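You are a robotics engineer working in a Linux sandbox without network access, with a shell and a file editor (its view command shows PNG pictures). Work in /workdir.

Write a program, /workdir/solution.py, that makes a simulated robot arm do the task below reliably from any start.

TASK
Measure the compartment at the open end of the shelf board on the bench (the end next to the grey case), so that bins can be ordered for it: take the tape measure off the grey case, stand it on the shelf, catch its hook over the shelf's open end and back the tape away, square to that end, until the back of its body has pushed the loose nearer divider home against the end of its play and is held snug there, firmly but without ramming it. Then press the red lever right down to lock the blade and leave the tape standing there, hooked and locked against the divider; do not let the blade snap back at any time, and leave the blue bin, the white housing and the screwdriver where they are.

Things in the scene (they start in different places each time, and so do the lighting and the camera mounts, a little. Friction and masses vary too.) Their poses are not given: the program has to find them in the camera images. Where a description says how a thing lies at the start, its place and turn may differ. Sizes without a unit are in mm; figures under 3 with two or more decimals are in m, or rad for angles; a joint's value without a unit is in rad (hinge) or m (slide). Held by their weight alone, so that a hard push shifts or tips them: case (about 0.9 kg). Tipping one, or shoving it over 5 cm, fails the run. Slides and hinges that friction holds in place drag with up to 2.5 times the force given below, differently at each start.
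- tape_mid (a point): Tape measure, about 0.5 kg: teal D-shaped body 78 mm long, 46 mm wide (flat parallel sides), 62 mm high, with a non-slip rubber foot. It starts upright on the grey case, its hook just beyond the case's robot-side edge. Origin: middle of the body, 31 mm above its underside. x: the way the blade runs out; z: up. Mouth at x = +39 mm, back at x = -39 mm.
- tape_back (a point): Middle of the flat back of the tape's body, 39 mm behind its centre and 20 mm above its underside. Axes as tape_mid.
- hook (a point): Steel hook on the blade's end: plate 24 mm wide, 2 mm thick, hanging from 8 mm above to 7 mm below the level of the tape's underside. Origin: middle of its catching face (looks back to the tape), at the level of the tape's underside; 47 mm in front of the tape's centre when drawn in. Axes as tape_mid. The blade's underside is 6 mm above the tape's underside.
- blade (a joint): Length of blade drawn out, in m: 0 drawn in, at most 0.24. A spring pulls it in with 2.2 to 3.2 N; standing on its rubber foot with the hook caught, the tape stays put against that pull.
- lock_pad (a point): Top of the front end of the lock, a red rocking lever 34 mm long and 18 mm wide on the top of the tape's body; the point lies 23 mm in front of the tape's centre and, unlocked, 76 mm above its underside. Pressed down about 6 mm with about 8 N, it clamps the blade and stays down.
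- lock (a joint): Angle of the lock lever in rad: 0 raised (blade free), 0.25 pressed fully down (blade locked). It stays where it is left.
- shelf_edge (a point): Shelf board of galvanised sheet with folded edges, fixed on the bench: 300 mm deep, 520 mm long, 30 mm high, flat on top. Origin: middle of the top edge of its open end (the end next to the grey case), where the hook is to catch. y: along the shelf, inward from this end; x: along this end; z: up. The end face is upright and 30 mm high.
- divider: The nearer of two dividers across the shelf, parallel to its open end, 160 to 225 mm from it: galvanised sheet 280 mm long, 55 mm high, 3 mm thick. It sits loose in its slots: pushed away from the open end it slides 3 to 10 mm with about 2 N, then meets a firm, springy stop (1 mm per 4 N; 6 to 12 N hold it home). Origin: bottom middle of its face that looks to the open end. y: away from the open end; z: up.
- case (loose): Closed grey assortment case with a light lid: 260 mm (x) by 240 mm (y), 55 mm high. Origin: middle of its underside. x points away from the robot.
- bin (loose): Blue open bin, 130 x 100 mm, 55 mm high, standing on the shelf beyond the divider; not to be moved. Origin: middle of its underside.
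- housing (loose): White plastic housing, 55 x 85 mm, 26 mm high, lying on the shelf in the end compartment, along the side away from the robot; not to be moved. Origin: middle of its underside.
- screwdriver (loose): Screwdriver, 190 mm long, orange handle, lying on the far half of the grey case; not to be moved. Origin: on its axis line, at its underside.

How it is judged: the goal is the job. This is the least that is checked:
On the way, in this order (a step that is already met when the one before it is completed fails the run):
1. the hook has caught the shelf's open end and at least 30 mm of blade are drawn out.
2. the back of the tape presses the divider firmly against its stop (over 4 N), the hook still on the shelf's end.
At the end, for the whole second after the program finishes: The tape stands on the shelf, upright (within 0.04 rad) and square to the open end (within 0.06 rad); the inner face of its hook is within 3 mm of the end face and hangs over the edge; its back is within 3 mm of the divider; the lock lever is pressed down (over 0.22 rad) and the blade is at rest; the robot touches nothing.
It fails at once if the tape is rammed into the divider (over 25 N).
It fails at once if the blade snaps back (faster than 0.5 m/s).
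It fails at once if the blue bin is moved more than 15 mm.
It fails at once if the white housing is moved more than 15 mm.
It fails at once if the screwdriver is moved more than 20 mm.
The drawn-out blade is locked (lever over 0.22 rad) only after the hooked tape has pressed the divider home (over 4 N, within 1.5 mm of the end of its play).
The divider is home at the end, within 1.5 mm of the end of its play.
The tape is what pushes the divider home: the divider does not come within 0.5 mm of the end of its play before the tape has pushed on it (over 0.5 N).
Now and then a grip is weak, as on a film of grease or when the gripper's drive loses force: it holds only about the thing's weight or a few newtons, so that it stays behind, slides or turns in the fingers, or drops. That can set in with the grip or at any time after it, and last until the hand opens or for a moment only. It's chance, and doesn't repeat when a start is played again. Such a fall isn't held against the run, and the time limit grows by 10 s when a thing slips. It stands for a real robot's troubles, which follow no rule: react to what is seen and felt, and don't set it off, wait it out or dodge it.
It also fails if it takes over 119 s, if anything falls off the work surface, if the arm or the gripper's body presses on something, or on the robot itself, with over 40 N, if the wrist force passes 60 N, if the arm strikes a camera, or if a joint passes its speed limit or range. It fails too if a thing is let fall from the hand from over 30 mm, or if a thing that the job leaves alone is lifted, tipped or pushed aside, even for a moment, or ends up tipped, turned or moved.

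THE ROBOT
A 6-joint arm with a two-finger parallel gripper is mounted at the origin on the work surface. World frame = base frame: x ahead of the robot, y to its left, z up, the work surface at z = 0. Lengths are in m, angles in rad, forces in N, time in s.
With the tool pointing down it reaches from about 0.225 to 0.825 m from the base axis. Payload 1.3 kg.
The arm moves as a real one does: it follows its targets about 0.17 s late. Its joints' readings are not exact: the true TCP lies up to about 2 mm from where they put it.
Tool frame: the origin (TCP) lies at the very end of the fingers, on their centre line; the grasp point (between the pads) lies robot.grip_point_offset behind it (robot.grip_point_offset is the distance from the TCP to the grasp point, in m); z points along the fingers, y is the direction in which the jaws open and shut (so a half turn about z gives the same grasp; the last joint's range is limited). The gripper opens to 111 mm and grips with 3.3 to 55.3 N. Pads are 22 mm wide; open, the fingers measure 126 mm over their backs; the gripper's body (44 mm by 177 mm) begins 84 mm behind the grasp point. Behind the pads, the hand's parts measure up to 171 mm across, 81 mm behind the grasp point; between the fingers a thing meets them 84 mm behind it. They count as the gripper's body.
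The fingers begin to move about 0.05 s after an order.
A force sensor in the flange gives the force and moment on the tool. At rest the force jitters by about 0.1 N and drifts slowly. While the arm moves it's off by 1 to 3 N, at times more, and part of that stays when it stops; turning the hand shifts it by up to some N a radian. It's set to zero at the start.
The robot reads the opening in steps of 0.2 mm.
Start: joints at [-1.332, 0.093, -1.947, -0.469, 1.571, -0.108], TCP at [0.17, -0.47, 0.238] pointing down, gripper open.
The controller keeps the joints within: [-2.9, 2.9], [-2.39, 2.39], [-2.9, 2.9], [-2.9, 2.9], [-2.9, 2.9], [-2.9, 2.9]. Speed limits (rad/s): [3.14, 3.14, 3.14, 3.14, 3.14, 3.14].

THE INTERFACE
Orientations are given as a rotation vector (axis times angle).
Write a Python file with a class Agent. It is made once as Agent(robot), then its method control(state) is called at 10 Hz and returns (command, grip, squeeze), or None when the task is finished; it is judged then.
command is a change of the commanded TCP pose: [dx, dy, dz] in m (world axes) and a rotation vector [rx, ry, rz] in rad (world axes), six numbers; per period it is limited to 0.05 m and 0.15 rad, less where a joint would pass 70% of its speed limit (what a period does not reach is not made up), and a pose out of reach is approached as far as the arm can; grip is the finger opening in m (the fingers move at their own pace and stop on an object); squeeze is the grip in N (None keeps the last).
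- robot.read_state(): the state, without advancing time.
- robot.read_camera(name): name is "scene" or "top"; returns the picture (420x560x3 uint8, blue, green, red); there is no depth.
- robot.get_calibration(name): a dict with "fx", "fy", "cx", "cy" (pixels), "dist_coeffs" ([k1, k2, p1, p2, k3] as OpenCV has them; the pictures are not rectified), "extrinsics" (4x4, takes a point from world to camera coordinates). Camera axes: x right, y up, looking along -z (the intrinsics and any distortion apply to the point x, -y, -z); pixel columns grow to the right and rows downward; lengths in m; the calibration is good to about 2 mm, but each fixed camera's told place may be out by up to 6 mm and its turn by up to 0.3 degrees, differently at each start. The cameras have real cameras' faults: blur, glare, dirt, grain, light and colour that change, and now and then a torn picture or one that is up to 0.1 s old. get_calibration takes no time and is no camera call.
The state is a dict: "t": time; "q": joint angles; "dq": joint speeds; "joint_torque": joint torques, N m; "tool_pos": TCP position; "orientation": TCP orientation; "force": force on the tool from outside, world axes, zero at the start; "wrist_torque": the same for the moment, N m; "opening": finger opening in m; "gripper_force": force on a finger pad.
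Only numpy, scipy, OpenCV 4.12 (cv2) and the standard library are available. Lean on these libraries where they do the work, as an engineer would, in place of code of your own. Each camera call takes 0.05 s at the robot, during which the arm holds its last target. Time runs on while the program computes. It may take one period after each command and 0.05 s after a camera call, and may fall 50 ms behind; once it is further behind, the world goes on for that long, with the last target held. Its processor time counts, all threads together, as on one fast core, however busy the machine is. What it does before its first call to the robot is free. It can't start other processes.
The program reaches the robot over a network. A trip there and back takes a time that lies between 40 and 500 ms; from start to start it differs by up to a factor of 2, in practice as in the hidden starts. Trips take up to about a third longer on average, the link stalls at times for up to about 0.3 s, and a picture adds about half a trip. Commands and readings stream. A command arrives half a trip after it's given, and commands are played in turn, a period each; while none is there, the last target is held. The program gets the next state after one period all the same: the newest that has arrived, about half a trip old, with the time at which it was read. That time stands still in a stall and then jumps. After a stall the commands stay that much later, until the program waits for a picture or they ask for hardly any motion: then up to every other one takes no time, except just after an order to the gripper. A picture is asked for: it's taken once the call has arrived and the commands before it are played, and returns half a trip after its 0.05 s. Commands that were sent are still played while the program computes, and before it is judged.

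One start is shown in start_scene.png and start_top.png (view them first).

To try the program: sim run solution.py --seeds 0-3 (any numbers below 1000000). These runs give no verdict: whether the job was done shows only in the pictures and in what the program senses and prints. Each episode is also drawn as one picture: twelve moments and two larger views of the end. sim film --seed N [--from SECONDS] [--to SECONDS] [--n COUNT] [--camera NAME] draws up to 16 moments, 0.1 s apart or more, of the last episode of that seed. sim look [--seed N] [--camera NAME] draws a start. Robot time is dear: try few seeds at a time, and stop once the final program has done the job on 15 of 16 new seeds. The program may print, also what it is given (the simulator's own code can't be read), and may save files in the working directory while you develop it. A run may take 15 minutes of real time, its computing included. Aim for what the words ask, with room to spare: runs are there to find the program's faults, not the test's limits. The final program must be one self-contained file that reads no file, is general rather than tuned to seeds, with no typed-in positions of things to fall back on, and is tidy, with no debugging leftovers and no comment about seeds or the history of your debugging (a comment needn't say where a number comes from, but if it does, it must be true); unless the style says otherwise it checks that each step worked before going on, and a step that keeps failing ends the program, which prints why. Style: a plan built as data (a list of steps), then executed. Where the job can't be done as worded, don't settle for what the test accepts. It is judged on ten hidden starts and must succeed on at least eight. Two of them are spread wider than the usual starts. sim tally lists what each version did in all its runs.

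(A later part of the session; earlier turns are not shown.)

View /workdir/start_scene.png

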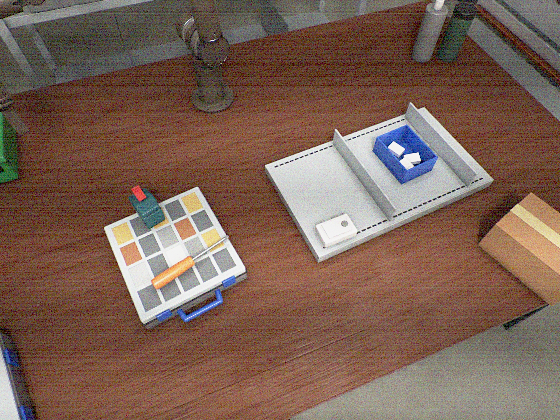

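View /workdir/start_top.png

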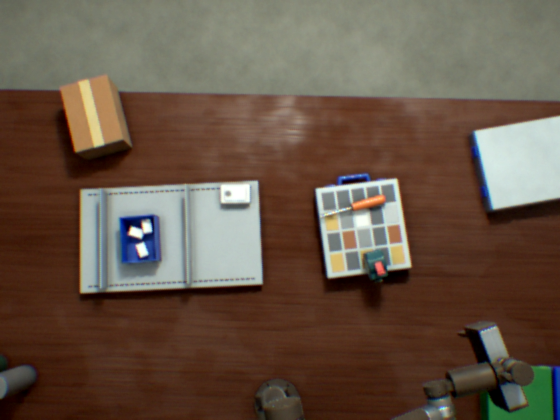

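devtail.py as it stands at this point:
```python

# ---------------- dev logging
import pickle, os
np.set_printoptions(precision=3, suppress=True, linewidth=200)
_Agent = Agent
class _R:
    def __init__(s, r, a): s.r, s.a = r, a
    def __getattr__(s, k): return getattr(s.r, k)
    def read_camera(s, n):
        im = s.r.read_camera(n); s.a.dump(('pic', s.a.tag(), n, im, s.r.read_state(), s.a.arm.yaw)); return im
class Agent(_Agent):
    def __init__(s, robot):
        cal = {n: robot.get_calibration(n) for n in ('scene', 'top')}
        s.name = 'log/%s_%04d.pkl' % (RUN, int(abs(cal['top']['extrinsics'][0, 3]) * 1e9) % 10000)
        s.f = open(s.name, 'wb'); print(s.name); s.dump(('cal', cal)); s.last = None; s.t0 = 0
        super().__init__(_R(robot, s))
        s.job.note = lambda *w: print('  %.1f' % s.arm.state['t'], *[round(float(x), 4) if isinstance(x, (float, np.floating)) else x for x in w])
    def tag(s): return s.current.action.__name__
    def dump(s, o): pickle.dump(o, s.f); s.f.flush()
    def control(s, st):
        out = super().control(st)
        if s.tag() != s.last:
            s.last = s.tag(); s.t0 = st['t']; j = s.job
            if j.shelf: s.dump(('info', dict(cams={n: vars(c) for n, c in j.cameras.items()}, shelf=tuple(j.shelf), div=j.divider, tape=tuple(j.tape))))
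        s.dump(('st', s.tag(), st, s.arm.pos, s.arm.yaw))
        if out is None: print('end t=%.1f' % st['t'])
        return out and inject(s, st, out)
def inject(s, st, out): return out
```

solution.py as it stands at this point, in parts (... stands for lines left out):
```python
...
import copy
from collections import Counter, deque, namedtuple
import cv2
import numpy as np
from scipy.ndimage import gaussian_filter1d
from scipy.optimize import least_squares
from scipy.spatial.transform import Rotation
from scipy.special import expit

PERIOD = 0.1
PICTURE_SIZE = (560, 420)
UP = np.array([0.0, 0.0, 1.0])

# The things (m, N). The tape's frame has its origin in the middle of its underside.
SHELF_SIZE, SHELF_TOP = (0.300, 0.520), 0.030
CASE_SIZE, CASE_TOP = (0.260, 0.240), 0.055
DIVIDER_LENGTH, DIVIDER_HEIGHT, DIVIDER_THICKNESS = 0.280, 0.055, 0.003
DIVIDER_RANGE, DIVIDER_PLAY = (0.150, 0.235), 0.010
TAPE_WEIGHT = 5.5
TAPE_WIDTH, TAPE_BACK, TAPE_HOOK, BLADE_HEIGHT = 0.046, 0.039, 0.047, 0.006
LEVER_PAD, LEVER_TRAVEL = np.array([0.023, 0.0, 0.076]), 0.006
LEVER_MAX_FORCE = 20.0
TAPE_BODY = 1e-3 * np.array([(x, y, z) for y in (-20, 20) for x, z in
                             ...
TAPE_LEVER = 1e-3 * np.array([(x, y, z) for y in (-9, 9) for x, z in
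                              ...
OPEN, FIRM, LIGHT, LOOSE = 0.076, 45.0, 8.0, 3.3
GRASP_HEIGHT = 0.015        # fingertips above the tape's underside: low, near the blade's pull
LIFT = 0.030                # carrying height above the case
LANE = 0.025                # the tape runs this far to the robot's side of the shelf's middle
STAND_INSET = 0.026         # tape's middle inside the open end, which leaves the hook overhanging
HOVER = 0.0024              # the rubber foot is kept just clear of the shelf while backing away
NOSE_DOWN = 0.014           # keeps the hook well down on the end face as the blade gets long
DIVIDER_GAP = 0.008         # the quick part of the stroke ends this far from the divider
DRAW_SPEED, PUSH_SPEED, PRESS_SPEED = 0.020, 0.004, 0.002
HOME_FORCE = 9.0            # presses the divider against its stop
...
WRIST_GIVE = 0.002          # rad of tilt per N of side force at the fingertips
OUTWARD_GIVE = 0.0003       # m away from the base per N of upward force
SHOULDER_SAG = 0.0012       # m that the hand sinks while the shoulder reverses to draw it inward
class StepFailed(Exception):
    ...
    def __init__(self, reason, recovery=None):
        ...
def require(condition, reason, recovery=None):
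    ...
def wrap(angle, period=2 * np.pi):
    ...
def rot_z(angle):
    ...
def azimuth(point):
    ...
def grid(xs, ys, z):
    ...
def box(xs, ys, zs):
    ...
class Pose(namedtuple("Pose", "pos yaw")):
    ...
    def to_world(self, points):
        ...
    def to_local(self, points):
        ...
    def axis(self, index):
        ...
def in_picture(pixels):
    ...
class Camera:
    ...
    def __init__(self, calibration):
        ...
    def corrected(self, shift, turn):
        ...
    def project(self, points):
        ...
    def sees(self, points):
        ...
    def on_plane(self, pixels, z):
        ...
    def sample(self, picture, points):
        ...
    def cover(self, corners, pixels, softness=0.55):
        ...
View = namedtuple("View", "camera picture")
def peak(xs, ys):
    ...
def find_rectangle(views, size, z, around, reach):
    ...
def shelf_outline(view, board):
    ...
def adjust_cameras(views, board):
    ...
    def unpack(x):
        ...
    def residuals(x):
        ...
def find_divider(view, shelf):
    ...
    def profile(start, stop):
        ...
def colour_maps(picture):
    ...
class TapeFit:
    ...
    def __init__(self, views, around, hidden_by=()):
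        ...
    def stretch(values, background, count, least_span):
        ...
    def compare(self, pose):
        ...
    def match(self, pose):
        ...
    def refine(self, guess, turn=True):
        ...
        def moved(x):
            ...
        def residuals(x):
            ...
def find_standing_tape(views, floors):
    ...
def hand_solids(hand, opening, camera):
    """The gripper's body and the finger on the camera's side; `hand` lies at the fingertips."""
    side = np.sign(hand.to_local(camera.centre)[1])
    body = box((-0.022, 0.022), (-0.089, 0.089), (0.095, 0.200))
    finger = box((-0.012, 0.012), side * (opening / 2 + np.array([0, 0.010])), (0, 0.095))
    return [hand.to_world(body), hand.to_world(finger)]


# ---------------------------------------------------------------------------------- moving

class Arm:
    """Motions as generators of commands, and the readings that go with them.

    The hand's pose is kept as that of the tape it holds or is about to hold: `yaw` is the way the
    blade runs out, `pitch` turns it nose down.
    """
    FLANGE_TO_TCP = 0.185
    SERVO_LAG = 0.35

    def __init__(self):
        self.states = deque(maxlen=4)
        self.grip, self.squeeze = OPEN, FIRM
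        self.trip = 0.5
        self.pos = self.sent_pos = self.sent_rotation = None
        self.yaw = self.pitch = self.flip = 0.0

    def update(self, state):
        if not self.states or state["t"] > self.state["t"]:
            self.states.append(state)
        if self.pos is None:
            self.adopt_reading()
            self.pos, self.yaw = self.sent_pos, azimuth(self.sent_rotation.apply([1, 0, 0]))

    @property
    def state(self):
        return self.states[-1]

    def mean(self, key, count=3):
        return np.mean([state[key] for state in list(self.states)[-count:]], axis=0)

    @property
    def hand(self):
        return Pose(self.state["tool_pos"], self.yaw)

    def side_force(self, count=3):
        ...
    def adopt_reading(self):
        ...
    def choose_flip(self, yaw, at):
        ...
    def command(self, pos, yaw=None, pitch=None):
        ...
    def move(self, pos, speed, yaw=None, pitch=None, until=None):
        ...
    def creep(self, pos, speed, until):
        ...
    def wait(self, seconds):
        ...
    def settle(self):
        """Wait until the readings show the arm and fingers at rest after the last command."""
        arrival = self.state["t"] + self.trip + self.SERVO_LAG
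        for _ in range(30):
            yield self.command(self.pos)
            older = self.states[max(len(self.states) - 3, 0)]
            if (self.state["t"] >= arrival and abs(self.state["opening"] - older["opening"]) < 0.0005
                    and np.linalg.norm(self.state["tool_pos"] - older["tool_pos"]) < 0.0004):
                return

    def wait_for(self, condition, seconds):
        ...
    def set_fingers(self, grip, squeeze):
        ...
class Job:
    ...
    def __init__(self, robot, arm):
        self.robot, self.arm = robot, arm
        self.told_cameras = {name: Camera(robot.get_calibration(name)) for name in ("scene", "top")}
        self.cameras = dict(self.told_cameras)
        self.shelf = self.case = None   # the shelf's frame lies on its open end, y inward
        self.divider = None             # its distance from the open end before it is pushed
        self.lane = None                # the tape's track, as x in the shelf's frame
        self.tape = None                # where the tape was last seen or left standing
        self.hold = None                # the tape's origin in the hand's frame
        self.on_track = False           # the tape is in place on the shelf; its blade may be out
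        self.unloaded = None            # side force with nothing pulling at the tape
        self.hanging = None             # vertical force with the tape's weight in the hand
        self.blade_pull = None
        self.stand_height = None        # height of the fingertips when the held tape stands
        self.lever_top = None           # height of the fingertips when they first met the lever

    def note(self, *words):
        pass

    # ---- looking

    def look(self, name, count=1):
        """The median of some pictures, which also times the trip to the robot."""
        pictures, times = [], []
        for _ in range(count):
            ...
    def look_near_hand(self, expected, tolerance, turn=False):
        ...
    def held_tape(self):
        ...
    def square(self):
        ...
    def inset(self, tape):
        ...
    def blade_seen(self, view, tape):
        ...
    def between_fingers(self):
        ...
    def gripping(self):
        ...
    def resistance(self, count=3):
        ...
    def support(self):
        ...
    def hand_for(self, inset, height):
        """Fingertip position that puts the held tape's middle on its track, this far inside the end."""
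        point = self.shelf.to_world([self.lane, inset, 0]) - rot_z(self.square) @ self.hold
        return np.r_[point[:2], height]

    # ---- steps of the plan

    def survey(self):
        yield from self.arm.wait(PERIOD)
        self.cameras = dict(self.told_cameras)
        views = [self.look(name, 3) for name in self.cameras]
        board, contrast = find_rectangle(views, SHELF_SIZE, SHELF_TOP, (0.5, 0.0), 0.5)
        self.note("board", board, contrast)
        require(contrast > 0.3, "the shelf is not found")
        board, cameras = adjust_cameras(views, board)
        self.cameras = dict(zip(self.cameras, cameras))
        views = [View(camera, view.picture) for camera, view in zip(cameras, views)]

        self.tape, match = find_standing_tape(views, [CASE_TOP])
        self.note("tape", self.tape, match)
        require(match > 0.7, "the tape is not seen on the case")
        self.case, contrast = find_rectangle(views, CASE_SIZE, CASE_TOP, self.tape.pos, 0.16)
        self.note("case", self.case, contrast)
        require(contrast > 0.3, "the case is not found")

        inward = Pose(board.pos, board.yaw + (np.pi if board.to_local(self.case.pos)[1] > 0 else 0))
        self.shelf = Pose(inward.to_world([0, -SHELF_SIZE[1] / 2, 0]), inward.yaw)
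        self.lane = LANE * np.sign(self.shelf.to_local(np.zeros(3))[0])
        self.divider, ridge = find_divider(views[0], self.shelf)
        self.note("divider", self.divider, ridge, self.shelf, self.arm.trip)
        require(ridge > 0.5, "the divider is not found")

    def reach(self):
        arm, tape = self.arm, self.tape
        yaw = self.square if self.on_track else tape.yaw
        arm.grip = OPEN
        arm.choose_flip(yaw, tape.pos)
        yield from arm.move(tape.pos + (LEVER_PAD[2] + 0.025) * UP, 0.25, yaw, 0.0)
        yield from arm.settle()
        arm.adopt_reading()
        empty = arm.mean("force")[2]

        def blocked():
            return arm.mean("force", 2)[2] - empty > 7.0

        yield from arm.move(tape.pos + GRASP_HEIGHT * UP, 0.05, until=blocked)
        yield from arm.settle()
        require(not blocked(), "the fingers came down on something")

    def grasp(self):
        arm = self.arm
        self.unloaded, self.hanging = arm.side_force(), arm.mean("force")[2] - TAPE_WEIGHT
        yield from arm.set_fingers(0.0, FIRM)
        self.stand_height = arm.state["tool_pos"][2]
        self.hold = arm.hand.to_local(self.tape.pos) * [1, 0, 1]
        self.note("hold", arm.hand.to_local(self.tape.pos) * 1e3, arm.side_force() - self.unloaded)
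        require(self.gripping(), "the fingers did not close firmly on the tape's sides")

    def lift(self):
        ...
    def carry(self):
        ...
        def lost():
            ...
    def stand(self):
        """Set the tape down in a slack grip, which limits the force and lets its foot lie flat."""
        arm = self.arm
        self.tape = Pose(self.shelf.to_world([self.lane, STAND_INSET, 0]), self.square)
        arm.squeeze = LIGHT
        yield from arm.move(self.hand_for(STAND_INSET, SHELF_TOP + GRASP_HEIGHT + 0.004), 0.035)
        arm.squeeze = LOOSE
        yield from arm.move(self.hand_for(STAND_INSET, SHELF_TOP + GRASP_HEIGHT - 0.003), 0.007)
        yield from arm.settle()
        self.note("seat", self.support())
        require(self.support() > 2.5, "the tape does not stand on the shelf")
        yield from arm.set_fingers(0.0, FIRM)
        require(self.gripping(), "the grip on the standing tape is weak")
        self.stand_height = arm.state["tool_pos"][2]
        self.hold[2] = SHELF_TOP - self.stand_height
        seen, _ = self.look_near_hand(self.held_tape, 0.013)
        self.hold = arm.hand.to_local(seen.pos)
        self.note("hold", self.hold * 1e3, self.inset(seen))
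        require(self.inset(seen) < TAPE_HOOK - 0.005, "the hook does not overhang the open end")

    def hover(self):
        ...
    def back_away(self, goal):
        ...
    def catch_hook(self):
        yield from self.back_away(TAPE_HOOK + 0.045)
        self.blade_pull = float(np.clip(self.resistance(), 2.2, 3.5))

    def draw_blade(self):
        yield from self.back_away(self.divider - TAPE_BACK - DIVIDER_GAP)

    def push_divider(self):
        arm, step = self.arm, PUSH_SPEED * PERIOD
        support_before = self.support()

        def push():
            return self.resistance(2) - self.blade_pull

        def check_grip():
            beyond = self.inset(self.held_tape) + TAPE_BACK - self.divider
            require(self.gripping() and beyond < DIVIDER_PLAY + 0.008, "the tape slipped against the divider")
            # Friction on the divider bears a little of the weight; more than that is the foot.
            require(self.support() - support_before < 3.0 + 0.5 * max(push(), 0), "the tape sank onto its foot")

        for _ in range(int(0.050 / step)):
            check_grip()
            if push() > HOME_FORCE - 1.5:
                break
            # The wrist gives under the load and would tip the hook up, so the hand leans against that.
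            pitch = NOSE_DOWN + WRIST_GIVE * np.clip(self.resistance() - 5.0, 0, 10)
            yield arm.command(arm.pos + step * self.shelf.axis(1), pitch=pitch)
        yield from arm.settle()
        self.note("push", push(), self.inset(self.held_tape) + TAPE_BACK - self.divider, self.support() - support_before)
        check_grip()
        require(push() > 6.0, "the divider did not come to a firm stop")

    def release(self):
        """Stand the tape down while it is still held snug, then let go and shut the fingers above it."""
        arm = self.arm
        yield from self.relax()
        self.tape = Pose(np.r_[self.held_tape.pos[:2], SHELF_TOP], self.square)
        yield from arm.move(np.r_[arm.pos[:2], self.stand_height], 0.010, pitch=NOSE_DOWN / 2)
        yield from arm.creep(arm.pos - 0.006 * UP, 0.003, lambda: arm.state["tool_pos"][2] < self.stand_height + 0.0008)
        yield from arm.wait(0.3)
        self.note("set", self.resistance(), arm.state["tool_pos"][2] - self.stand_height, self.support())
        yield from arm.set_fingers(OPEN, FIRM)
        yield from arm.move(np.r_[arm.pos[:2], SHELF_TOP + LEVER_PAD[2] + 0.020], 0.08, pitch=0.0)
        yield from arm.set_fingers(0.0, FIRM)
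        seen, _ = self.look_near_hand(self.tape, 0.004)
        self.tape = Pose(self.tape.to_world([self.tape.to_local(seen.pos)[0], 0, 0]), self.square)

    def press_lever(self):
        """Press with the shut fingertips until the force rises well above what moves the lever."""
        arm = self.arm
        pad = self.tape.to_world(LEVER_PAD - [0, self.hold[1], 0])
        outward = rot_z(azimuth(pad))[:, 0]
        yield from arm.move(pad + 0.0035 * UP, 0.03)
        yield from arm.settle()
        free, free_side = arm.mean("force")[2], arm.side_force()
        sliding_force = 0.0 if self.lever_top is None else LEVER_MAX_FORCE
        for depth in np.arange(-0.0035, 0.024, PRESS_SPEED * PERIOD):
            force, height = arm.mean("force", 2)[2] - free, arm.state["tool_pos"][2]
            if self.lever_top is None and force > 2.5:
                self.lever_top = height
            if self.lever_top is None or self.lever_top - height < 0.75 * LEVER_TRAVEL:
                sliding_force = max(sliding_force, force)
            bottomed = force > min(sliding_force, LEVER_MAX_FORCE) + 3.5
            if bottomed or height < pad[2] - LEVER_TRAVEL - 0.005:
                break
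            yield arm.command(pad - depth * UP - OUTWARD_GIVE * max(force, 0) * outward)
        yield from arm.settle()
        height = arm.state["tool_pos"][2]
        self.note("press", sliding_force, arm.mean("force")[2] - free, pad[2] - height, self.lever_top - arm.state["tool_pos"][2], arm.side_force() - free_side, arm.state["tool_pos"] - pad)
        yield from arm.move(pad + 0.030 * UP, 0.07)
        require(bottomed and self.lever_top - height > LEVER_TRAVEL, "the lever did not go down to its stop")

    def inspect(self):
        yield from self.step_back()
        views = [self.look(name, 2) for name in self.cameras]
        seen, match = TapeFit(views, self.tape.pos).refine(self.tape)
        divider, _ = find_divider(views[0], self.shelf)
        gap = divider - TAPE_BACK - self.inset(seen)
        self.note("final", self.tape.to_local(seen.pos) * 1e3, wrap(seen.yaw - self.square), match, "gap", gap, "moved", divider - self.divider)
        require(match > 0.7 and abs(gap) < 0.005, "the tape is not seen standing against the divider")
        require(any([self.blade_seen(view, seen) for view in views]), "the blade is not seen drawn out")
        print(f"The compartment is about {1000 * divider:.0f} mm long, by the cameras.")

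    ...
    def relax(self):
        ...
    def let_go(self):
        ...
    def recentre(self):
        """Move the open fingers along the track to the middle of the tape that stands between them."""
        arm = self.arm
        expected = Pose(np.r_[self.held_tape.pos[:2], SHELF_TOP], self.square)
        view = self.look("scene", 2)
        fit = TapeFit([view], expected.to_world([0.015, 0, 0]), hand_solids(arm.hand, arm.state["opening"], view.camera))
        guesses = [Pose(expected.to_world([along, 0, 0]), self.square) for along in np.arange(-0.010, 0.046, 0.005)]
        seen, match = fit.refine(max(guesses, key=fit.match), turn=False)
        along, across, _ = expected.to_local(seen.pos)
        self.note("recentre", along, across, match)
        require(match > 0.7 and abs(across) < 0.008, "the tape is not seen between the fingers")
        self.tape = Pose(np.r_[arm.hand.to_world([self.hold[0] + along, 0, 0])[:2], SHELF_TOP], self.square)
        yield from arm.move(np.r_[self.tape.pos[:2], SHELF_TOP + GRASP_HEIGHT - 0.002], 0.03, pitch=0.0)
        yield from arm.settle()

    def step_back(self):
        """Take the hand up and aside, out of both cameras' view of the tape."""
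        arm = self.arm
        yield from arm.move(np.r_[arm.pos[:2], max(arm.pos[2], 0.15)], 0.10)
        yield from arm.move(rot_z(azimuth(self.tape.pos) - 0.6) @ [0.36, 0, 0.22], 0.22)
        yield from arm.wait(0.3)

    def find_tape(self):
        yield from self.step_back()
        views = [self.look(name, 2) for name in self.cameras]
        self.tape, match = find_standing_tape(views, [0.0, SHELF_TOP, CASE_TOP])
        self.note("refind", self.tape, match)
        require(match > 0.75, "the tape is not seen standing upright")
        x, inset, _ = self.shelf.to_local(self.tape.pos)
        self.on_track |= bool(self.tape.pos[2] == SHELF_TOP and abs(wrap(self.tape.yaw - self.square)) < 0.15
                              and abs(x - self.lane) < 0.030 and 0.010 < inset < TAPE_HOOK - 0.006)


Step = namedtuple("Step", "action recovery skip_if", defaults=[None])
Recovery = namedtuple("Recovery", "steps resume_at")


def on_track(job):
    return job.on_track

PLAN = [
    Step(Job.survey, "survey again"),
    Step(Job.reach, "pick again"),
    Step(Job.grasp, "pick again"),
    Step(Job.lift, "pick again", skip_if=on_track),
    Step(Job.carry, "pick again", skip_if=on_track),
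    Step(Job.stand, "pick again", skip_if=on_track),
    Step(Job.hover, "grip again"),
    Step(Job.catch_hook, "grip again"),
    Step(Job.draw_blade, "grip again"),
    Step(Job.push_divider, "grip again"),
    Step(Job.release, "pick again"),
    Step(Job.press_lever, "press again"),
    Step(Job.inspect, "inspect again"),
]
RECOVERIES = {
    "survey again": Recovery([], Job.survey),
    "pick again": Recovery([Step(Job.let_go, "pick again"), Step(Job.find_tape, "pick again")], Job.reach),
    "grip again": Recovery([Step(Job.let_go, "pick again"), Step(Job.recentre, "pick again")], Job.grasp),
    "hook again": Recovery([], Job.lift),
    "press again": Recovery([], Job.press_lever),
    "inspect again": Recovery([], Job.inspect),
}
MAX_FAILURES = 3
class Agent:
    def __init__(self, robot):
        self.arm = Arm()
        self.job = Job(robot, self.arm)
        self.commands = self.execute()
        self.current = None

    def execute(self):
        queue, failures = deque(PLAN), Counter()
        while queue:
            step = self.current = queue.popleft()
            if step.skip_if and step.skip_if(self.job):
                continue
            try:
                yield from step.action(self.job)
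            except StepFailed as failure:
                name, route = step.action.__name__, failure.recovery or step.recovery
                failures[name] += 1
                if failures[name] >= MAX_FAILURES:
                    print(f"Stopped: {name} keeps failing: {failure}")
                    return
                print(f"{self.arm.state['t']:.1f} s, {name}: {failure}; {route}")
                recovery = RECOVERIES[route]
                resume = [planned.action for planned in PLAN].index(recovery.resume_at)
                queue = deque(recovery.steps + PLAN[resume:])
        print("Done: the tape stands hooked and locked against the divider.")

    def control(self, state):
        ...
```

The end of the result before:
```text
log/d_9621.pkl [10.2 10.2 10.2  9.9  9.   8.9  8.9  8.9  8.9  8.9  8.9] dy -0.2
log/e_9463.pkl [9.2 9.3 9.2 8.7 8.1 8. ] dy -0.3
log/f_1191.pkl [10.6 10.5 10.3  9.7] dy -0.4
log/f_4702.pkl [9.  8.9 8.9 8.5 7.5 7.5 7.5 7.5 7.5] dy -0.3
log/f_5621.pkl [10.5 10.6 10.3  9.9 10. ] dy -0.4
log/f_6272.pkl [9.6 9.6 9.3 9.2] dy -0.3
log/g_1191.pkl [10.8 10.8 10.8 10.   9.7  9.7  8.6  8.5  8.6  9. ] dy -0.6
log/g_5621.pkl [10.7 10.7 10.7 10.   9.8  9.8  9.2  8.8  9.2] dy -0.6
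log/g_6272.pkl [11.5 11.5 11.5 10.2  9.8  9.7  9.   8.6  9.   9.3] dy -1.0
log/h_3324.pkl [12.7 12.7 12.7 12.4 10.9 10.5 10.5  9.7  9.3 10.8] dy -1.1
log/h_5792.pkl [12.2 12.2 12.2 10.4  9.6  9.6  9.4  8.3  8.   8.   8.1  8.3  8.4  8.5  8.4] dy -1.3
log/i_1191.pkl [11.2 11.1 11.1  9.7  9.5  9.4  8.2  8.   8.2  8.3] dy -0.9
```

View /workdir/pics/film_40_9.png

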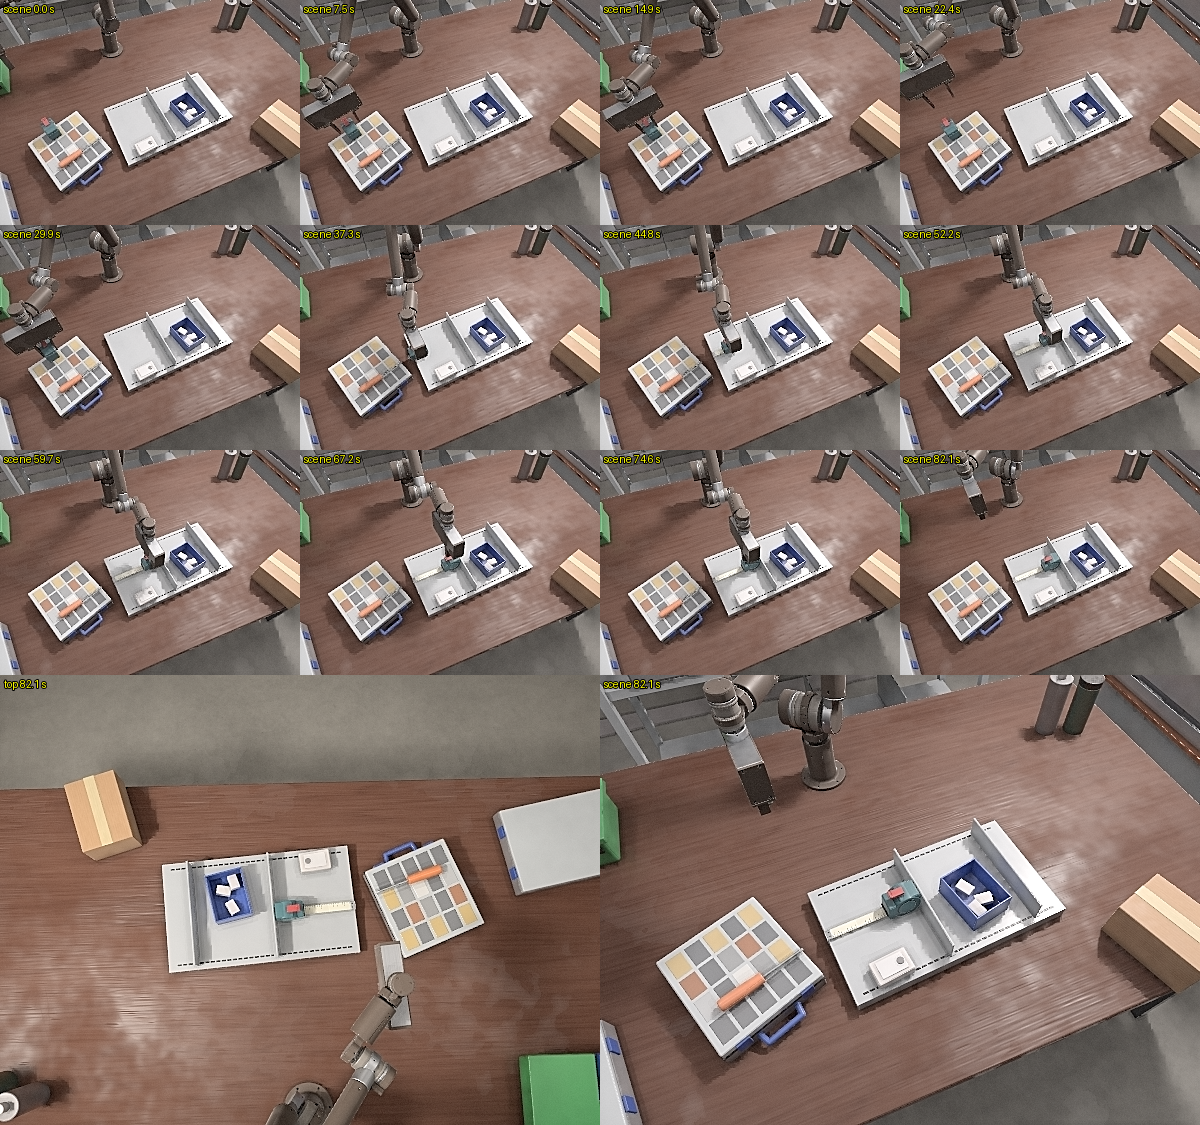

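```bash
cd /workdir && cp solution.py noted.py && python3 - <<'E'
import re
s=open('solution.py').read()
def rep(a,b,n=1):
    global s
    assert s.count(a)==n,(a,s.count(a))
    s=s.replace(a,b)
rep("""    def note(self, *words):
        pass

""","")
s=re.sub(r'(?m)^ *self\.note\(.*\n','',s)
rep("free, free_side = arm.mean(\"force\")[2], arm.side_force()","free = arm.mean(\"force\")[2]")
rep("any([self.blade_seen(view, seen) for view in views])","any(self.blade_seen(view, seen) for view in views)")
rep("        self.current = None\n","")
rep("step = self.current = queue.popleft()","step = queue.popleft()")
rep("""        yield from arm.creep(arm.pos - 0.006 * UP, 0.003, lambda: arm.state["tool_pos"][2] < self.stand_height + 0.0008)
        yield from arm.wait(0.3)
""","""        yield from arm.creep(arm.pos - 0.006 * UP, 0.003, lambda: arm.height < self.stand_height + 0.0008)
        yield from arm.wait(0.3)
        require(self.gripping() and self.resistance() > self.blade_pull + 2.0,
                "the tape came away from the divider", "grip again")
""")
rep("""    @property
    def hand(self):
""","""    @property
    def height(self):
        return self.state["tool_pos"][2]

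    @property
    def hand(self):
""")
s=s.replace('arm.state["tool_pos"][2]','arm.height')
rep("""        require(push() > 6.0, "the divider did not come to a firm stop")
""","""        require(push() > 6.0, "the divider did not come to a firm stop")
        print(f"The tape presses the divider home with {push():.1f} N.")
""")
rep("""        require(bottomed and self.lever_top - height > LEVER_TRAVEL, "the lever did not go down to its stop")
""","""        require(bottomed and self.lever_top - height > LEVER_TRAVEL, "the lever did not go down to its stop")
        print(f"The lever went down {1000 * (self.lever_top - height):.1f} mm to its stop.")
""")
rep("""        print(f"The compartment is about {1000 * divider:.0f} mm long, by the cameras.")""",
"""        print(f"By the cameras, the compartment is {1000 * divider:.0f} mm long "
              f"and the tape's back is {1000 * gap:.1f} mm from the divider.")""")
rep("""    FLANGE_TO_TCP = 0.185
    SERVO_LAG = 0.35
""","""    FLANGE_TO_TCP = 0.185
    CATCH_UP = 0.35     # time allowed for the arm to reach a target once it has arrived
""")
rep("self.SERVO_LAG","self.CATCH_UP")
rep("""UP = np.array([0.0, 0.0, 1.0])
""","""UP = np.array([0.0, 0.0, 1.0])
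WORKSPACE_MIDDLE, WORKSPACE_RADIUS = (0.5, 0.0), 0.5
""")
rep("SHELF_TOP, (0.5, 0.0), 0.5)","SHELF_TOP, WORKSPACE_MIDDLE, WORKSPACE_RADIUS)")
rep("""        self.blade_pull = None
""","""        self.blade_pull = None          # force of the blade's spring
""")
rep("""    def survey(self):
""","""    def survey(self):
        \"\"\"Find the shelf, the tape, the case and the divider.\"\"\"
""")
rep("""    def reach(self):
""","""    def reach(self):
        \"\"\"Bring the open fingers down on both sides of the tape.\"\"\"
""")
rep("""    def push_divider(self):
""","""    def push_divider(self):
        \"\"\"Creep on until the force, less the blade's pull, shows that the divider is on its stop.\"\"\"
""")
rep("""    def inspect(self):
""","""    def inspect(self):
        \"\"\"Look at the result with the hand out of the way.\"\"\"
""")
rep("""    def find_tape(self):
""","""    def find_tape(self):
        \"\"\"Find where the tape now stands: on the bench, on the shelf or on the case.\"\"\"
""")
rep("""        fit = TapeFit([view], expected.to_world([0.015, 0, 0]), hand_solids(arm.hand, arm.state["opening"], view.camera))
""","""        hidden_by = hand_solids(arm.hand, arm.state["opening"], view.camera)
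        fit = TapeFit([view], expected.to_world([0.015, 0, 0]), hidden_by)
""")
rep("""Step = namedtuple("Step",""","""# ---------------------------------------------------------------------------------- the plan

Step = namedtuple("Step",""")
open('solution.py','w').write(s)

d=open('devtail.py').read()
d=d.replace("def tag(s): return s.current.action.__name__","def tag(s):\n        f = s.commands.gi_frame\n        return f.f_locals['step'].action.__name__ if f else s.last")
open('devtail.py','w').write(d)
E
awk 'length>120{print FILENAME": "FNR": "length}' solution.py; grep -n "note\|seed\|debug" solution.py; python3 -m pyflakes solution.py 2>&1 | head; python3 - <<'E'
import re,ast
s=open('/workdir/solution.py').read(); t=ast.parse(s)
names={n.id for n in ast.walk(t) if isinstance(n,ast.Name) and isinstance(n.ctx,ast.Store)}|{n.name for n in ast.walk(t) if isinstance(n,(ast.FunctionDef,ast.ClassDef))}|{n.attr for n in ast.walk(t) if isinstance(n,ast.Attribute) and isinstance(n.ctx,ast.Store)}
print([n for n in names if len(re.findall(r'\b'+n+r'\b',s))<2])
for f in ast.walk(t):
    if isinstance(f,ast.FunctionDef):
        st={n.id for n in ast.walk(f) if isinstance(n,ast.Name) and isinstance(n.ctx,ast.Store)}; ld={n.id for n in ast.walk(f) if isinstance(n,ast.Name) and isinstance(n.ctx,ast.Load)}
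        if st-ld-{'_'}: print(f.name,st-ld)
E
sed -n 430,800p solution.py
```

```text
['Agent', 'control']
        self.grip, self.squeeze = grip, squeeze
        yield from self.settle()


# ---------------------------------------------------------------------------------- the job

class Job:
    """The steps of the plan. Each is a generator of commands that raises StepFailed if it went wrong."""

    def __init__(self, robot, arm):
        self.robot, self.arm = robot, arm
        self.told_cameras = {name: Camera(robot.get_calibration(name)) for name in ("scene", "top")}
        self.cameras = dict(self.told_cameras)
        self.shelf = self.case = None   # the shelf's frame lies on its open end, y inward
        self.divider = None             # its distance from the open end before it is pushed
        self.lane = None                # the tape's track, as x in the shelf's frame
        self.tape = None                # where the tape was last seen or left standing
        self.hold = None                # the tape's origin in the hand's frame
        self.on_track = False           # the tape is in place on the shelf; its blade may be out
        self.unloaded = None            # side force with nothing pulling at the tape
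        self.hanging = None             # vertical force with the tape's weight in the hand
        self.blade_pull = None          # force of the blade's spring
        self.stand_height = None        # height of the fingertips when the held tape stands
        self.lever_top = None           # height of the fingertips when they first met the lever

    # ---- looking

    def look(self, name, count=1):
        """The median of some pictures, which also times the trip to the robot."""
        pictures, times = [], []
        for _ in range(count):
            pictures.append(self.robot.read_camera(name))
            self.arm.update(self.robot.read_state())
            times.append(self.arm.state["t"])
        if count > 2:
            self.arm.trip = float(np.clip((np.diff(times).mean() - 0.05) / 1.5, 0.1, 0.7))
        camera = self.cameras[name]
        picture = np.median(pictures, axis=0).astype(np.float32)
        return View(camera, cv2.undistort(picture, camera.matrix, camera.distortion))

    def look_near_hand(self, expected, tolerance, turn=False):
        """The tape's pose and the scene camera's view, which must show it about as expected."""
        for count in (1, 3):
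            view = self.look("scene", count)
            hidden_by = hand_solids(self.arm.hand, self.arm.state["opening"], view.camera)
            pose, match = TapeFit([view], expected.pos, hidden_by).refine(expected, turn)
            along, across, _ = expected.to_local(pose.pos)
            if match > 0.55 and abs(along) < tolerance and abs(across) < 0.012:
                return pose, view
        raise StepFailed("the tape is not seen where it should be")

    @property
    def held_tape(self):
        return Pose(self.arm.hand.to_world(self.hold), self.arm.yaw)

    @property
    def square(self):
        """The tape's yaw when its blade runs straight out over the open end."""
        return self.shelf.yaw - np.pi / 2

    def inset(self, tape):
        return self.shelf.to_local(tape.pos)[1]

    def blade_seen(self, view, tape):
        """Whether a yellow strip lies between the open end and the tape."""
        ahead = np.linspace(TAPE_HOOK + 0.010, self.inset(tape) - 0.008, 20)
        across = np.arange(-0.030, 0.031, 0.002)
        b, g, r = view.camera.sample(view.picture, tape.to_world(grid(ahead, across, BLADE_HEIGHT))).mean(0).T
        yellow = (np.minimum(r, g) - b) / (g + 20)
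        return yellow.max() - np.median(yellow) > 0.03

    # ---- feeling

    def between_fingers(self):
        return abs(self.arm.state["opening"] - TAPE_WIDTH) < 0.003

    def gripping(self):
        return self.between_fingers() and self.arm.state["gripper_force"] > FIRM / 2

    def resistance(self, count=3):
        """Force that holds the tape back from moving into the shelf."""
        return (self.unloaded - self.arm.side_force(count)) @ self.shelf.axis(1)

    def support(self):
        """Upward force on the held tape from what is under it."""
        return self.arm.mean("force")[2] - self.hanging

    def hand_for(self, inset, height):
        """Fingertip position that puts the held tape's middle on its track, this far inside the end."""
        point = self.shelf.to_world([self.lane, inset, 0]) - rot_z(self.square) @ self.hold
        return np.r_[point[:2], height]

    # ---- steps of the plan

    def survey(self):
        """Find the shelf, the tape, the case and the divider."""
        yield from self.arm.wait(PERIOD)
        self.cameras = dict(self.told_cameras)
        views = [self.look(name, 3) for name in self.cameras]
        board, contrast = find_rectangle(views, SHELF_SIZE, SHELF_TOP, WORKSPACE_MIDDLE, WORKSPACE_RADIUS)
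        require(contrast > 0.3, "the shelf is not found")
        board, cameras = adjust_cameras(views, board)
        self.cameras = dict(zip(self.cameras, cameras))
        views = [View(camera, view.picture) for camera, view in zip(cameras, views)]

        self.tape, match = find_standing_tape(views, [CASE_TOP])
        require(match > 0.7, "the tape is not seen on the case")
        self.case, contrast = find_rectangle(views, CASE_SIZE, CASE_TOP, self.tape.pos, 0.16)
        require(contrast > 0.3, "the case is not found")

        inward = Pose(board.pos, board.yaw + (np.pi if board.to_local(self.case.pos)[1] > 0 else 0))
        self.shelf = Pose(inward.to_world([0, -SHELF_SIZE[1] / 2, 0]), inward.yaw)
        self.lane = LANE * np.sign(self.shelf.to_local(np.zeros(3))[0])
        self.divider, ridge = find_divider(views[0], self.shelf)
        require(ridge > 0.5, "the divider is not found")

    def reach(self):
        """Bring the open fingers down on both sides of the tape."""
        arm, tape = self.arm, self.tape
        yaw = self.square if self.on_track else tape.yaw
        arm.grip = OPEN
        arm.choose_flip(yaw, tape.pos)
        yield from arm.move(tape.pos + (LEVER_PAD[2] + 0.025) * UP, 0.25, yaw, 0.0)
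        yield from arm.settle()
        arm.adopt_reading()
        empty = arm.mean("force")[2]

        def blocked():
            return arm.mean("force", 2)[2] - empty > 7.0

        yield from arm.move(tape.pos + GRASP_HEIGHT * UP, 0.05, until=blocked)
        yield from arm.settle()
        require(not blocked(), "the fingers came down on something")

    def grasp(self):
        arm = self.arm
        self.unloaded, self.hanging = arm.side_force(), arm.mean("force")[2] - TAPE_WEIGHT
        yield from arm.set_fingers(0.0, FIRM)
        self.stand_height = arm.height
        self.hold = arm.hand.to_local(self.tape.pos) * [1, 0, 1]
        require(self.gripping(), "the fingers did not close firmly on the tape's sides")

    def lift(self):
        arm = self.arm
        yield from arm.move(np.r_[arm.pos[:2], CASE_TOP + LIFT + GRASP_HEIGHT], 0.04)
        yield from arm.settle()
        require(self.gripping() and self.support() < 3.0, "the tape did not come up with the hand")
        if not self.cameras["scene"].sees(self.held_tape.pos + 0.035 * UP):
            return
        seen, _ = self.look_near_hand(self.held_tape, 0.009)
        # The jaws centre the tape, so a sideways offset in the picture is the cameras' own error.
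        error = self.held_tape.to_local(seen.pos)[1] * seen.axis(1)
        self.cameras = {name: camera.corrected(-error, np.zeros(3)) for name, camera in self.cameras.items()}
        self.shelf, self.case = (Pose(pose.pos - error, pose.yaw) for pose in (self.shelf, self.case))

    def carry(self):
        """Along the case's edge first and turning last, so the hook cannot catch if the tape sinks."""
        arm = self.arm
        goal = self.hand_for(STAND_INSET, arm.pos[2])

        def lost():
            return not self.between_fingers()

        way = arm.hand.to_local(goal)
        if self.tape.pos[2] == CASE_TOP and way[0] < 0:
            sideways = np.sign(way[1]) * arm.hand.axis(1)
            clear = (self.case.pos - arm.pos) @ sideways + max(CASE_SIZE) / 2 + 0.025
            yield from arm.move(arm.pos + min(clear, abs(way[1])) * sideways, 0.16, until=lost)
        yield from arm.move(goal, 0.16, until=lost)
        yield from arm.move(goal, 0.16, self.square, until=lost)
        yield from arm.settle()
        require(not lost(), "the tape slipped out on the way to the shelf")
        self.unloaded = arm.side_force()

    def stand(self):
        """Set the tape down in a slack grip, which limits the force and lets its foot lie flat."""
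        arm = self.arm
        self.tape = Pose(self.shelf.to_world([self.lane, STAND_INSET, 0]), self.square)
        arm.squeeze = LIGHT
        yield from arm.move(self.hand_for(STAND_INSET, SHELF_TOP + GRASP_HEIGHT + 0.004), 0.035)
        arm.squeeze = LOOSE
        yield from arm.move(self.hand_for(STAND_INSET, SHELF_TOP + GRASP_HEIGHT - 0.003), 0.007)
        yield from arm.settle()
        require(self.support() > 2.5, "the tape does not stand on the shelf")
        yield from arm.set_fingers(0.0, FIRM)
        require(self.gripping(), "the grip on the standing tape is weak")
        self.stand_height = arm.height
        self.hold[2] = SHELF_TOP - self.stand_height
        seen, _ = self.look_near_hand(self.held_tape, 0.013)
        self.hold = arm.hand.to_local(seen.pos)
        require(self.inset(seen) < TAPE_HOOK - 0.005, "the hook does not overhang the open end")

    def hover(self):
        """Raise the foot just clear. The joints stick when they reverse, so this takes some extra lift."""
        arm = self.arm
        self.on_track = True
        hook_is_free = self.inset(self.held_tape) < TAPE_HOOK - 0.005
        for extra in [0.006] if hook_is_free else [0.0, 0.001, 0.002]:
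            yield from arm.move(np.r_[arm.pos[:2], self.stand_height + HOVER + extra], 0.015, self.square, NOSE_DOWN)
            if (yield from arm.wait_for(lambda: self.support() < 2.0, 2.0)):
                break
        yield from arm.move(np.r_[arm.pos[:2], self.stand_height + HOVER], 0.008)
        if hook_is_free:
            yield from arm.settle()
        require(self.gripping() and self.support() < 3.0, "the tape did not come up with the hand")

    def back_away(self, goal):
        """Draw the tape back along its track; check that it came along and that the blade is out."""
        arm, along, strained = self.arm, self.shelf.axis(1), 0
        start = np.r_[arm.pos[:2], self.stand_height + HOVER]
        stroke = goal - self.shelf.to_local(start + rot_z(arm.yaw) @ self.hold)[1]
        for distance in np.arange(0, stroke, DRAW_SPEED * PERIOD)[1:]:
            strained = strained + 1 if self.support() > 3.0 or self.resistance() > 5.5 else max(strained - 1, 0)
            if strained > 4 or not self.gripping():
                break
            point = start + distance * along
            inward = -point @ along / np.linalg.norm(point[:2])
            yield arm.command(point + SHOULDER_SAG * np.clip(inward / 0.04, -0.3, 1) * UP)
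        yield from arm.settle()
        require(self.gripping(), "the grip gave way while backing away")
        seen, view = self.look_near_hand(self.held_tape, 0.006)
        self.hold = arm.hand.to_local(seen.pos)
        require(self.inset(seen) > goal - 0.010 and self.support() < 3.5, "the tape's foot drags on the shelf")
        if not self.blade_seen(view, seen) and self.resistance() < 1.5:
            self.on_track = False
            raise StepFailed("the hook did not catch the open end", "hook again")

    def catch_hook(self):
        yield from self.back_away(TAPE_HOOK + 0.045)
        self.blade_pull = float(np.clip(self.resistance(), 2.2, 3.5))

    def draw_blade(self):
        yield from self.back_away(self.divider - TAPE_BACK - DIVIDER_GAP)

    def push_divider(self):
        """Creep on until the force, less the blade's pull, shows that the divider is on its stop."""
        arm, step = self.arm, PUSH_SPEED * PERIOD
        support_before = self.support()

        def push():
            return self.resistance(2) - self.blade_pull

        def check_grip():
            beyond = self.inset(self.held_tape) + TAPE_BACK - self.divider
            require(self.gripping() and beyond < DIVIDER_PLAY + 0.008, "the tape slipped against the divider")
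            # Friction on the divider bears a little of the weight; more than that is the foot.
            require(self.support() - support_before < 3.0 + 0.5 * max(push(), 0), "the tape sank onto its foot")

        for _ in range(int(0.050 / step)):
            check_grip()
            if push() > HOME_FORCE - 1.5:
                break
            # The wrist gives under the load and would tip the hook up, so the hand leans against that.
            pitch = NOSE_DOWN + WRIST_GIVE * np.clip(self.resistance() - 5.0, 0, 10)
            yield arm.command(arm.pos + step * self.shelf.axis(1), pitch=pitch)
        yield from arm.settle()
        check_grip()
        require(push() > 6.0, "the divider did not come to a firm stop")
        print(f"The tape presses the divider home with {push():.1f} N.")

    def release(self):
        """Stand the tape down while it is still held snug, then let go and shut the fingers above it."""
        arm = self.arm
        yield from self.relax()
        self.tape = Pose(np.r_[self.held_tape.pos[:2], SHELF_TOP], self.square)
        yield from arm.move(np.r_[arm.pos[:2], self.stand_height], 0.010, pitch=NOSE_DOWN / 2)
        yield from arm.creep(arm.pos - 0.006 * UP, 0.003, lambda: arm.height < self.stand_height + 0.0008)
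        yield from arm.wait(0.3)
        require(self.gripping() and self.resistance() > self.blade_pull + 2.0,
                "the tape came away from the divider", "grip again")
        yield from arm.set_fingers(OPEN, FIRM)
        yield from arm.move(np.r_[arm.pos[:2], SHELF_TOP + LEVER_PAD[2] + 0.020], 0.08, pitch=0.0)
        yield from arm.set_fingers(0.0, FIRM)
        seen, _ = self.look_near_hand(self.tape, 0.004)
        self.tape = Pose(self.tape.to_world([self.tape.to_local(seen.pos)[0], 0, 0]), self.square)

    def press_lever(self):
        """Press with the shut fingertips until the force rises well above what moves the lever."""
        arm = self.arm
        pad = self.tape.to_world(LEVER_PAD - [0, self.hold[1], 0])
        outward = rot_z(azimuth(pad))[:, 0]
        yield from arm.move(pad + 0.0035 * UP, 0.03)
        yield from arm.settle()
        free = arm.mean("force")[2]
        sliding_force = 0.0 if self.lever_top is None else LEVER_MAX_FORCE
        for depth in np.arange(-0.0035, 0.024, PRESS_SPEED * PERIOD):
            force, height = arm.mean("force", 2)[2] - free, arm.height
            if self.lever_top is None and force > 2.5:
                self.lever_top = height
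            if self.lever_top is None or self.lever_top - height < 0.75 * LEVER_TRAVEL:
                sliding_force = max(sliding_force, force)
            bottomed = force > min(sliding_force, LEVER_MAX_FORCE) + 3.5
            if bottomed or height < pad[2] - LEVER_TRAVEL - 0.005:
                break
            yield arm.command(pad - depth * UP - OUTWARD_GIVE * max(force, 0) * outward)
        yield from arm.settle()
        height = arm.height
        yield from arm.move(pad + 0.030 * UP, 0.07)
        require(bottomed and self.lever_top - height > LEVER_TRAVEL, "the lever did not go down to its stop")
        print(f"The lever went down {1000 * (self.lever_top - height):.1f} mm to its stop.")

    def inspect(self):
        """Look at the result with the hand out of the way."""
        yield from self.step_back()
        views = [self.look(name, 2) for name in self.cameras]
        seen, match = TapeFit(views, self.tape.pos).refine(self.tape)
        divider, _ = find_divider(views[0], self.shelf)
        gap = divider - TAPE_BACK - self.inset(seen)
        require(match > 0.7 and abs(gap) < 0.005, "the tape is not seen standing against the divider")
        require(any(self.blade_seen(view, seen) for view in views), "the blade is not seen drawn out")
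        print(f"By the cameras, the compartment is {1000 * divider:.0f} mm long "
              f"and the tape's back is {1000 * gap:.1f} mm from the divider.")

    # ---- steps of the recoveries

    def relax(self):
        """Take back what the commands have run ahead of the loaded arm."""
        arm = self.arm
        yield from arm.move(np.r_[arm.state["tool_pos"][:2], arm.pos[2]], 0.020, pitch=min(arm.pitch, NOSE_DOWN))
        yield from arm.settle()

    def let_go(self):
        """Let the tape, if it still hangs between the fingers, down until it stands; then open."""
        arm = self.arm
        if self.on_track:
            arm.squeeze = LOOSE
            yield from self.relax()
        elif self.between_fingers():
            arm.squeeze = LIGHT
            lowest = np.r_[arm.pos[:2], self.tape.pos[2] + GRASP_HEIGHT - 0.002]
            yield from arm.creep(lowest, 0.020, lambda: self.support() > TAPE_WEIGHT)
            yield from arm.wait(0.5)
        yield from arm.set_fingers(OPEN, LIGHT)

    def recentre(self):
        """Move the open fingers along the track to the middle of the tape that stands between them."""
        arm = self.arm
        expected = Pose(np.r_[self.held_tape.pos[:2], SHELF_TOP], self.square)
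        view = self.look("scene", 2)
        hidden_by = hand_solids(arm.hand, arm.state["opening"], view.camera)
        fit = TapeFit([view], expected.to_world([0.015, 0, 0]), hidden_by)
        guesses = [Pose(expected.to_world([along, 0, 0]), self.square) for along in np.arange(-0.010, 0.046, 0.005)]
        seen, match = fit.refine(max(guesses, key=fit.match), turn=False)
        along, across, _ = expected.to_local(seen.pos)
        require(match > 0.7 and abs(across) < 0.008, "the tape is not seen between the fingers")
        self.tape = Pose(np.r_[arm.hand.to_world([self.hold[0] + along, 0, 0])[:2], SHELF_TOP], self.square)
        yield from arm.move(np.r_[self.tape.pos[:2], SHELF_TOP + GRASP_HEIGHT - 0.002], 0.03, pitch=0.0)
        yield from arm.settle()

    def step_back(self):
        """Take the hand up and aside, out of both cameras' view of the tape."""
        arm = self.arm
        yield from arm.move(np.r_[arm.pos[:2], max(arm.pos[2], 0.15)], 0.10)
        yield from arm.move(rot_z(azimuth(self.tape.pos) - 0.6) @ [0.36, 0, 0.22], 0.22)
        yield from arm.wait(0.3)

    def find_tape(self):
        """Find where the tape now stands: on the bench, on the shelf or on the case."""
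        yield from self.step_back()
        views = [self.look(name, 2) for name in self.cameras]
        self.tape, match = find_standing_tape(views, [0.0, SHELF_TOP, CASE_TOP])
        require(match > 0.75, "the tape is not seen standing upright")
        x, inset, _ = self.shelf.to_local(self.tape.pos)
        self.on_track |= bool(self.tape.pos[2] == SHELF_TOP and abs(wrap(self.tape.yaw - self.square)) < 0.15
                              and abs(x - self.lane) < 0.030 and 0.010 < inset < TAPE_HOOK - 0.006)


# ---------------------------------------------------------------------------------- the plan

Step = namedtuple("Step", "action recovery skip_if", defaults=[None])
Recovery = namedtuple("Recovery", "steps resume_at")
```

```bash
cd /workdir && python3 - <<'E'
s=open('solution.py').read()
s=s.replace("def look_near_hand(self, expected, tolerance, turn=False):","def look_near_hand(self, expected, tolerance):").replace("hidden_by).refine(expected, turn)","hidden_by).refine(expected, turn=False)")
s=s.replace('''    def grasp(self):
''','''    def grasp(self):
        """Note the forces on the empty hand, then close on the tape's flat sides."""
''').replace('''    def lift(self):
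''','''    def lift(self):
        """Lift to carrying height and check, by weight and by sight, that the tape came along."""
''')
open('solution.py','w').write(s)
E
md5sum solution.py; sim run solution.py --seeds 100-103
```

```text
63eec7fc659dd2acbf15f6e637fa29a7  solution.py
seed 100: stopped at 119.01 s: out of time (119.01 s, 1.59 s of it while the program computed)
  peaks (forces smoothed over 0.04 s; joint_speed as a share of its limit): {'wrist_N': 13.73, 'joint_speed': 0.49}
  printed:
    The tape presses the divider home with 8.7 N.
    48.8 s, release: the tape is not seen where it should be; pick again
    66.1 s, catch_hook: the tape is not seen where it should be; grip again
    69.4 s, recentre: the tape is not seen between the fingers; pick again
    The tape presses the divider home with 9.1 N.
    101.5 s, release: the tape is not seen where it should be; pick again
    118.4 s, catch_hook: the tape is not seen where it should be; grip again
seed 101: ran (79.25 s, 0.36 s of it while the program computed)
  peaks (forces smoothed over 0.04 s; joint_speed as a share of its limit): {'wrist_N': 13.68, 'joint_speed': 0.57}
  printed:
    31.6 s, catch_hook: the tape's foot drags on the shelf; grip again
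    The tape presses the divider home with 8.7 N.
    The lever went down 7.6 mm to its stop.
    By the cameras, the compartment is 221 mm long and the tape's back is 1.4 mm from the divider.
    Done: the tape stands hooked and locked against the divider.
seed 102: ran (69.9 s, 0.23 s of it while the program computed)
  peaks (forces smoothed over 0.04 s; joint_speed as a share of its limit): {'wrist_N': 15.41, 'joint_speed': 0.53}
  printed:
    The tape presses the divider home with 9.2 N.
    The lever went down 7.6 mm to its stop.
    By the cameras, the compartment is 194 mm long and the tape's back is 0.2 mm from the divider.
    Done: the tape stands hooked and locked against the divider.
seed 103: ran (61.48 s, 0.23 s of it while the program computed)
  peaks (forces smoothed over 0.04 s; joint_speed as a share of its limit): {'wrist_N': 15.1, 'joint_speed': 0.54}
  printed:
    The tape presses the divider home with 8.6 N.
    The lever went down 7.6 mm to its stop.
    By the cameras, the compartment is 172 mm long and the tape's back is -0.9 mm from the divider.
    Done: the tape stands hooked and locked against the divider.
seed 100 drawn, picture: /workdir/pics/film_45_100.png
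seed 101 drawn, picture: /workdir/pics/film_45_101.png
seed 102 drawn, picture: /workdir/pics/film_45_102.png
seed 103 drawn, picture: /workdir/pics/film_45_103.png
4 run
```

View /workdir/pics/film_45_100.png

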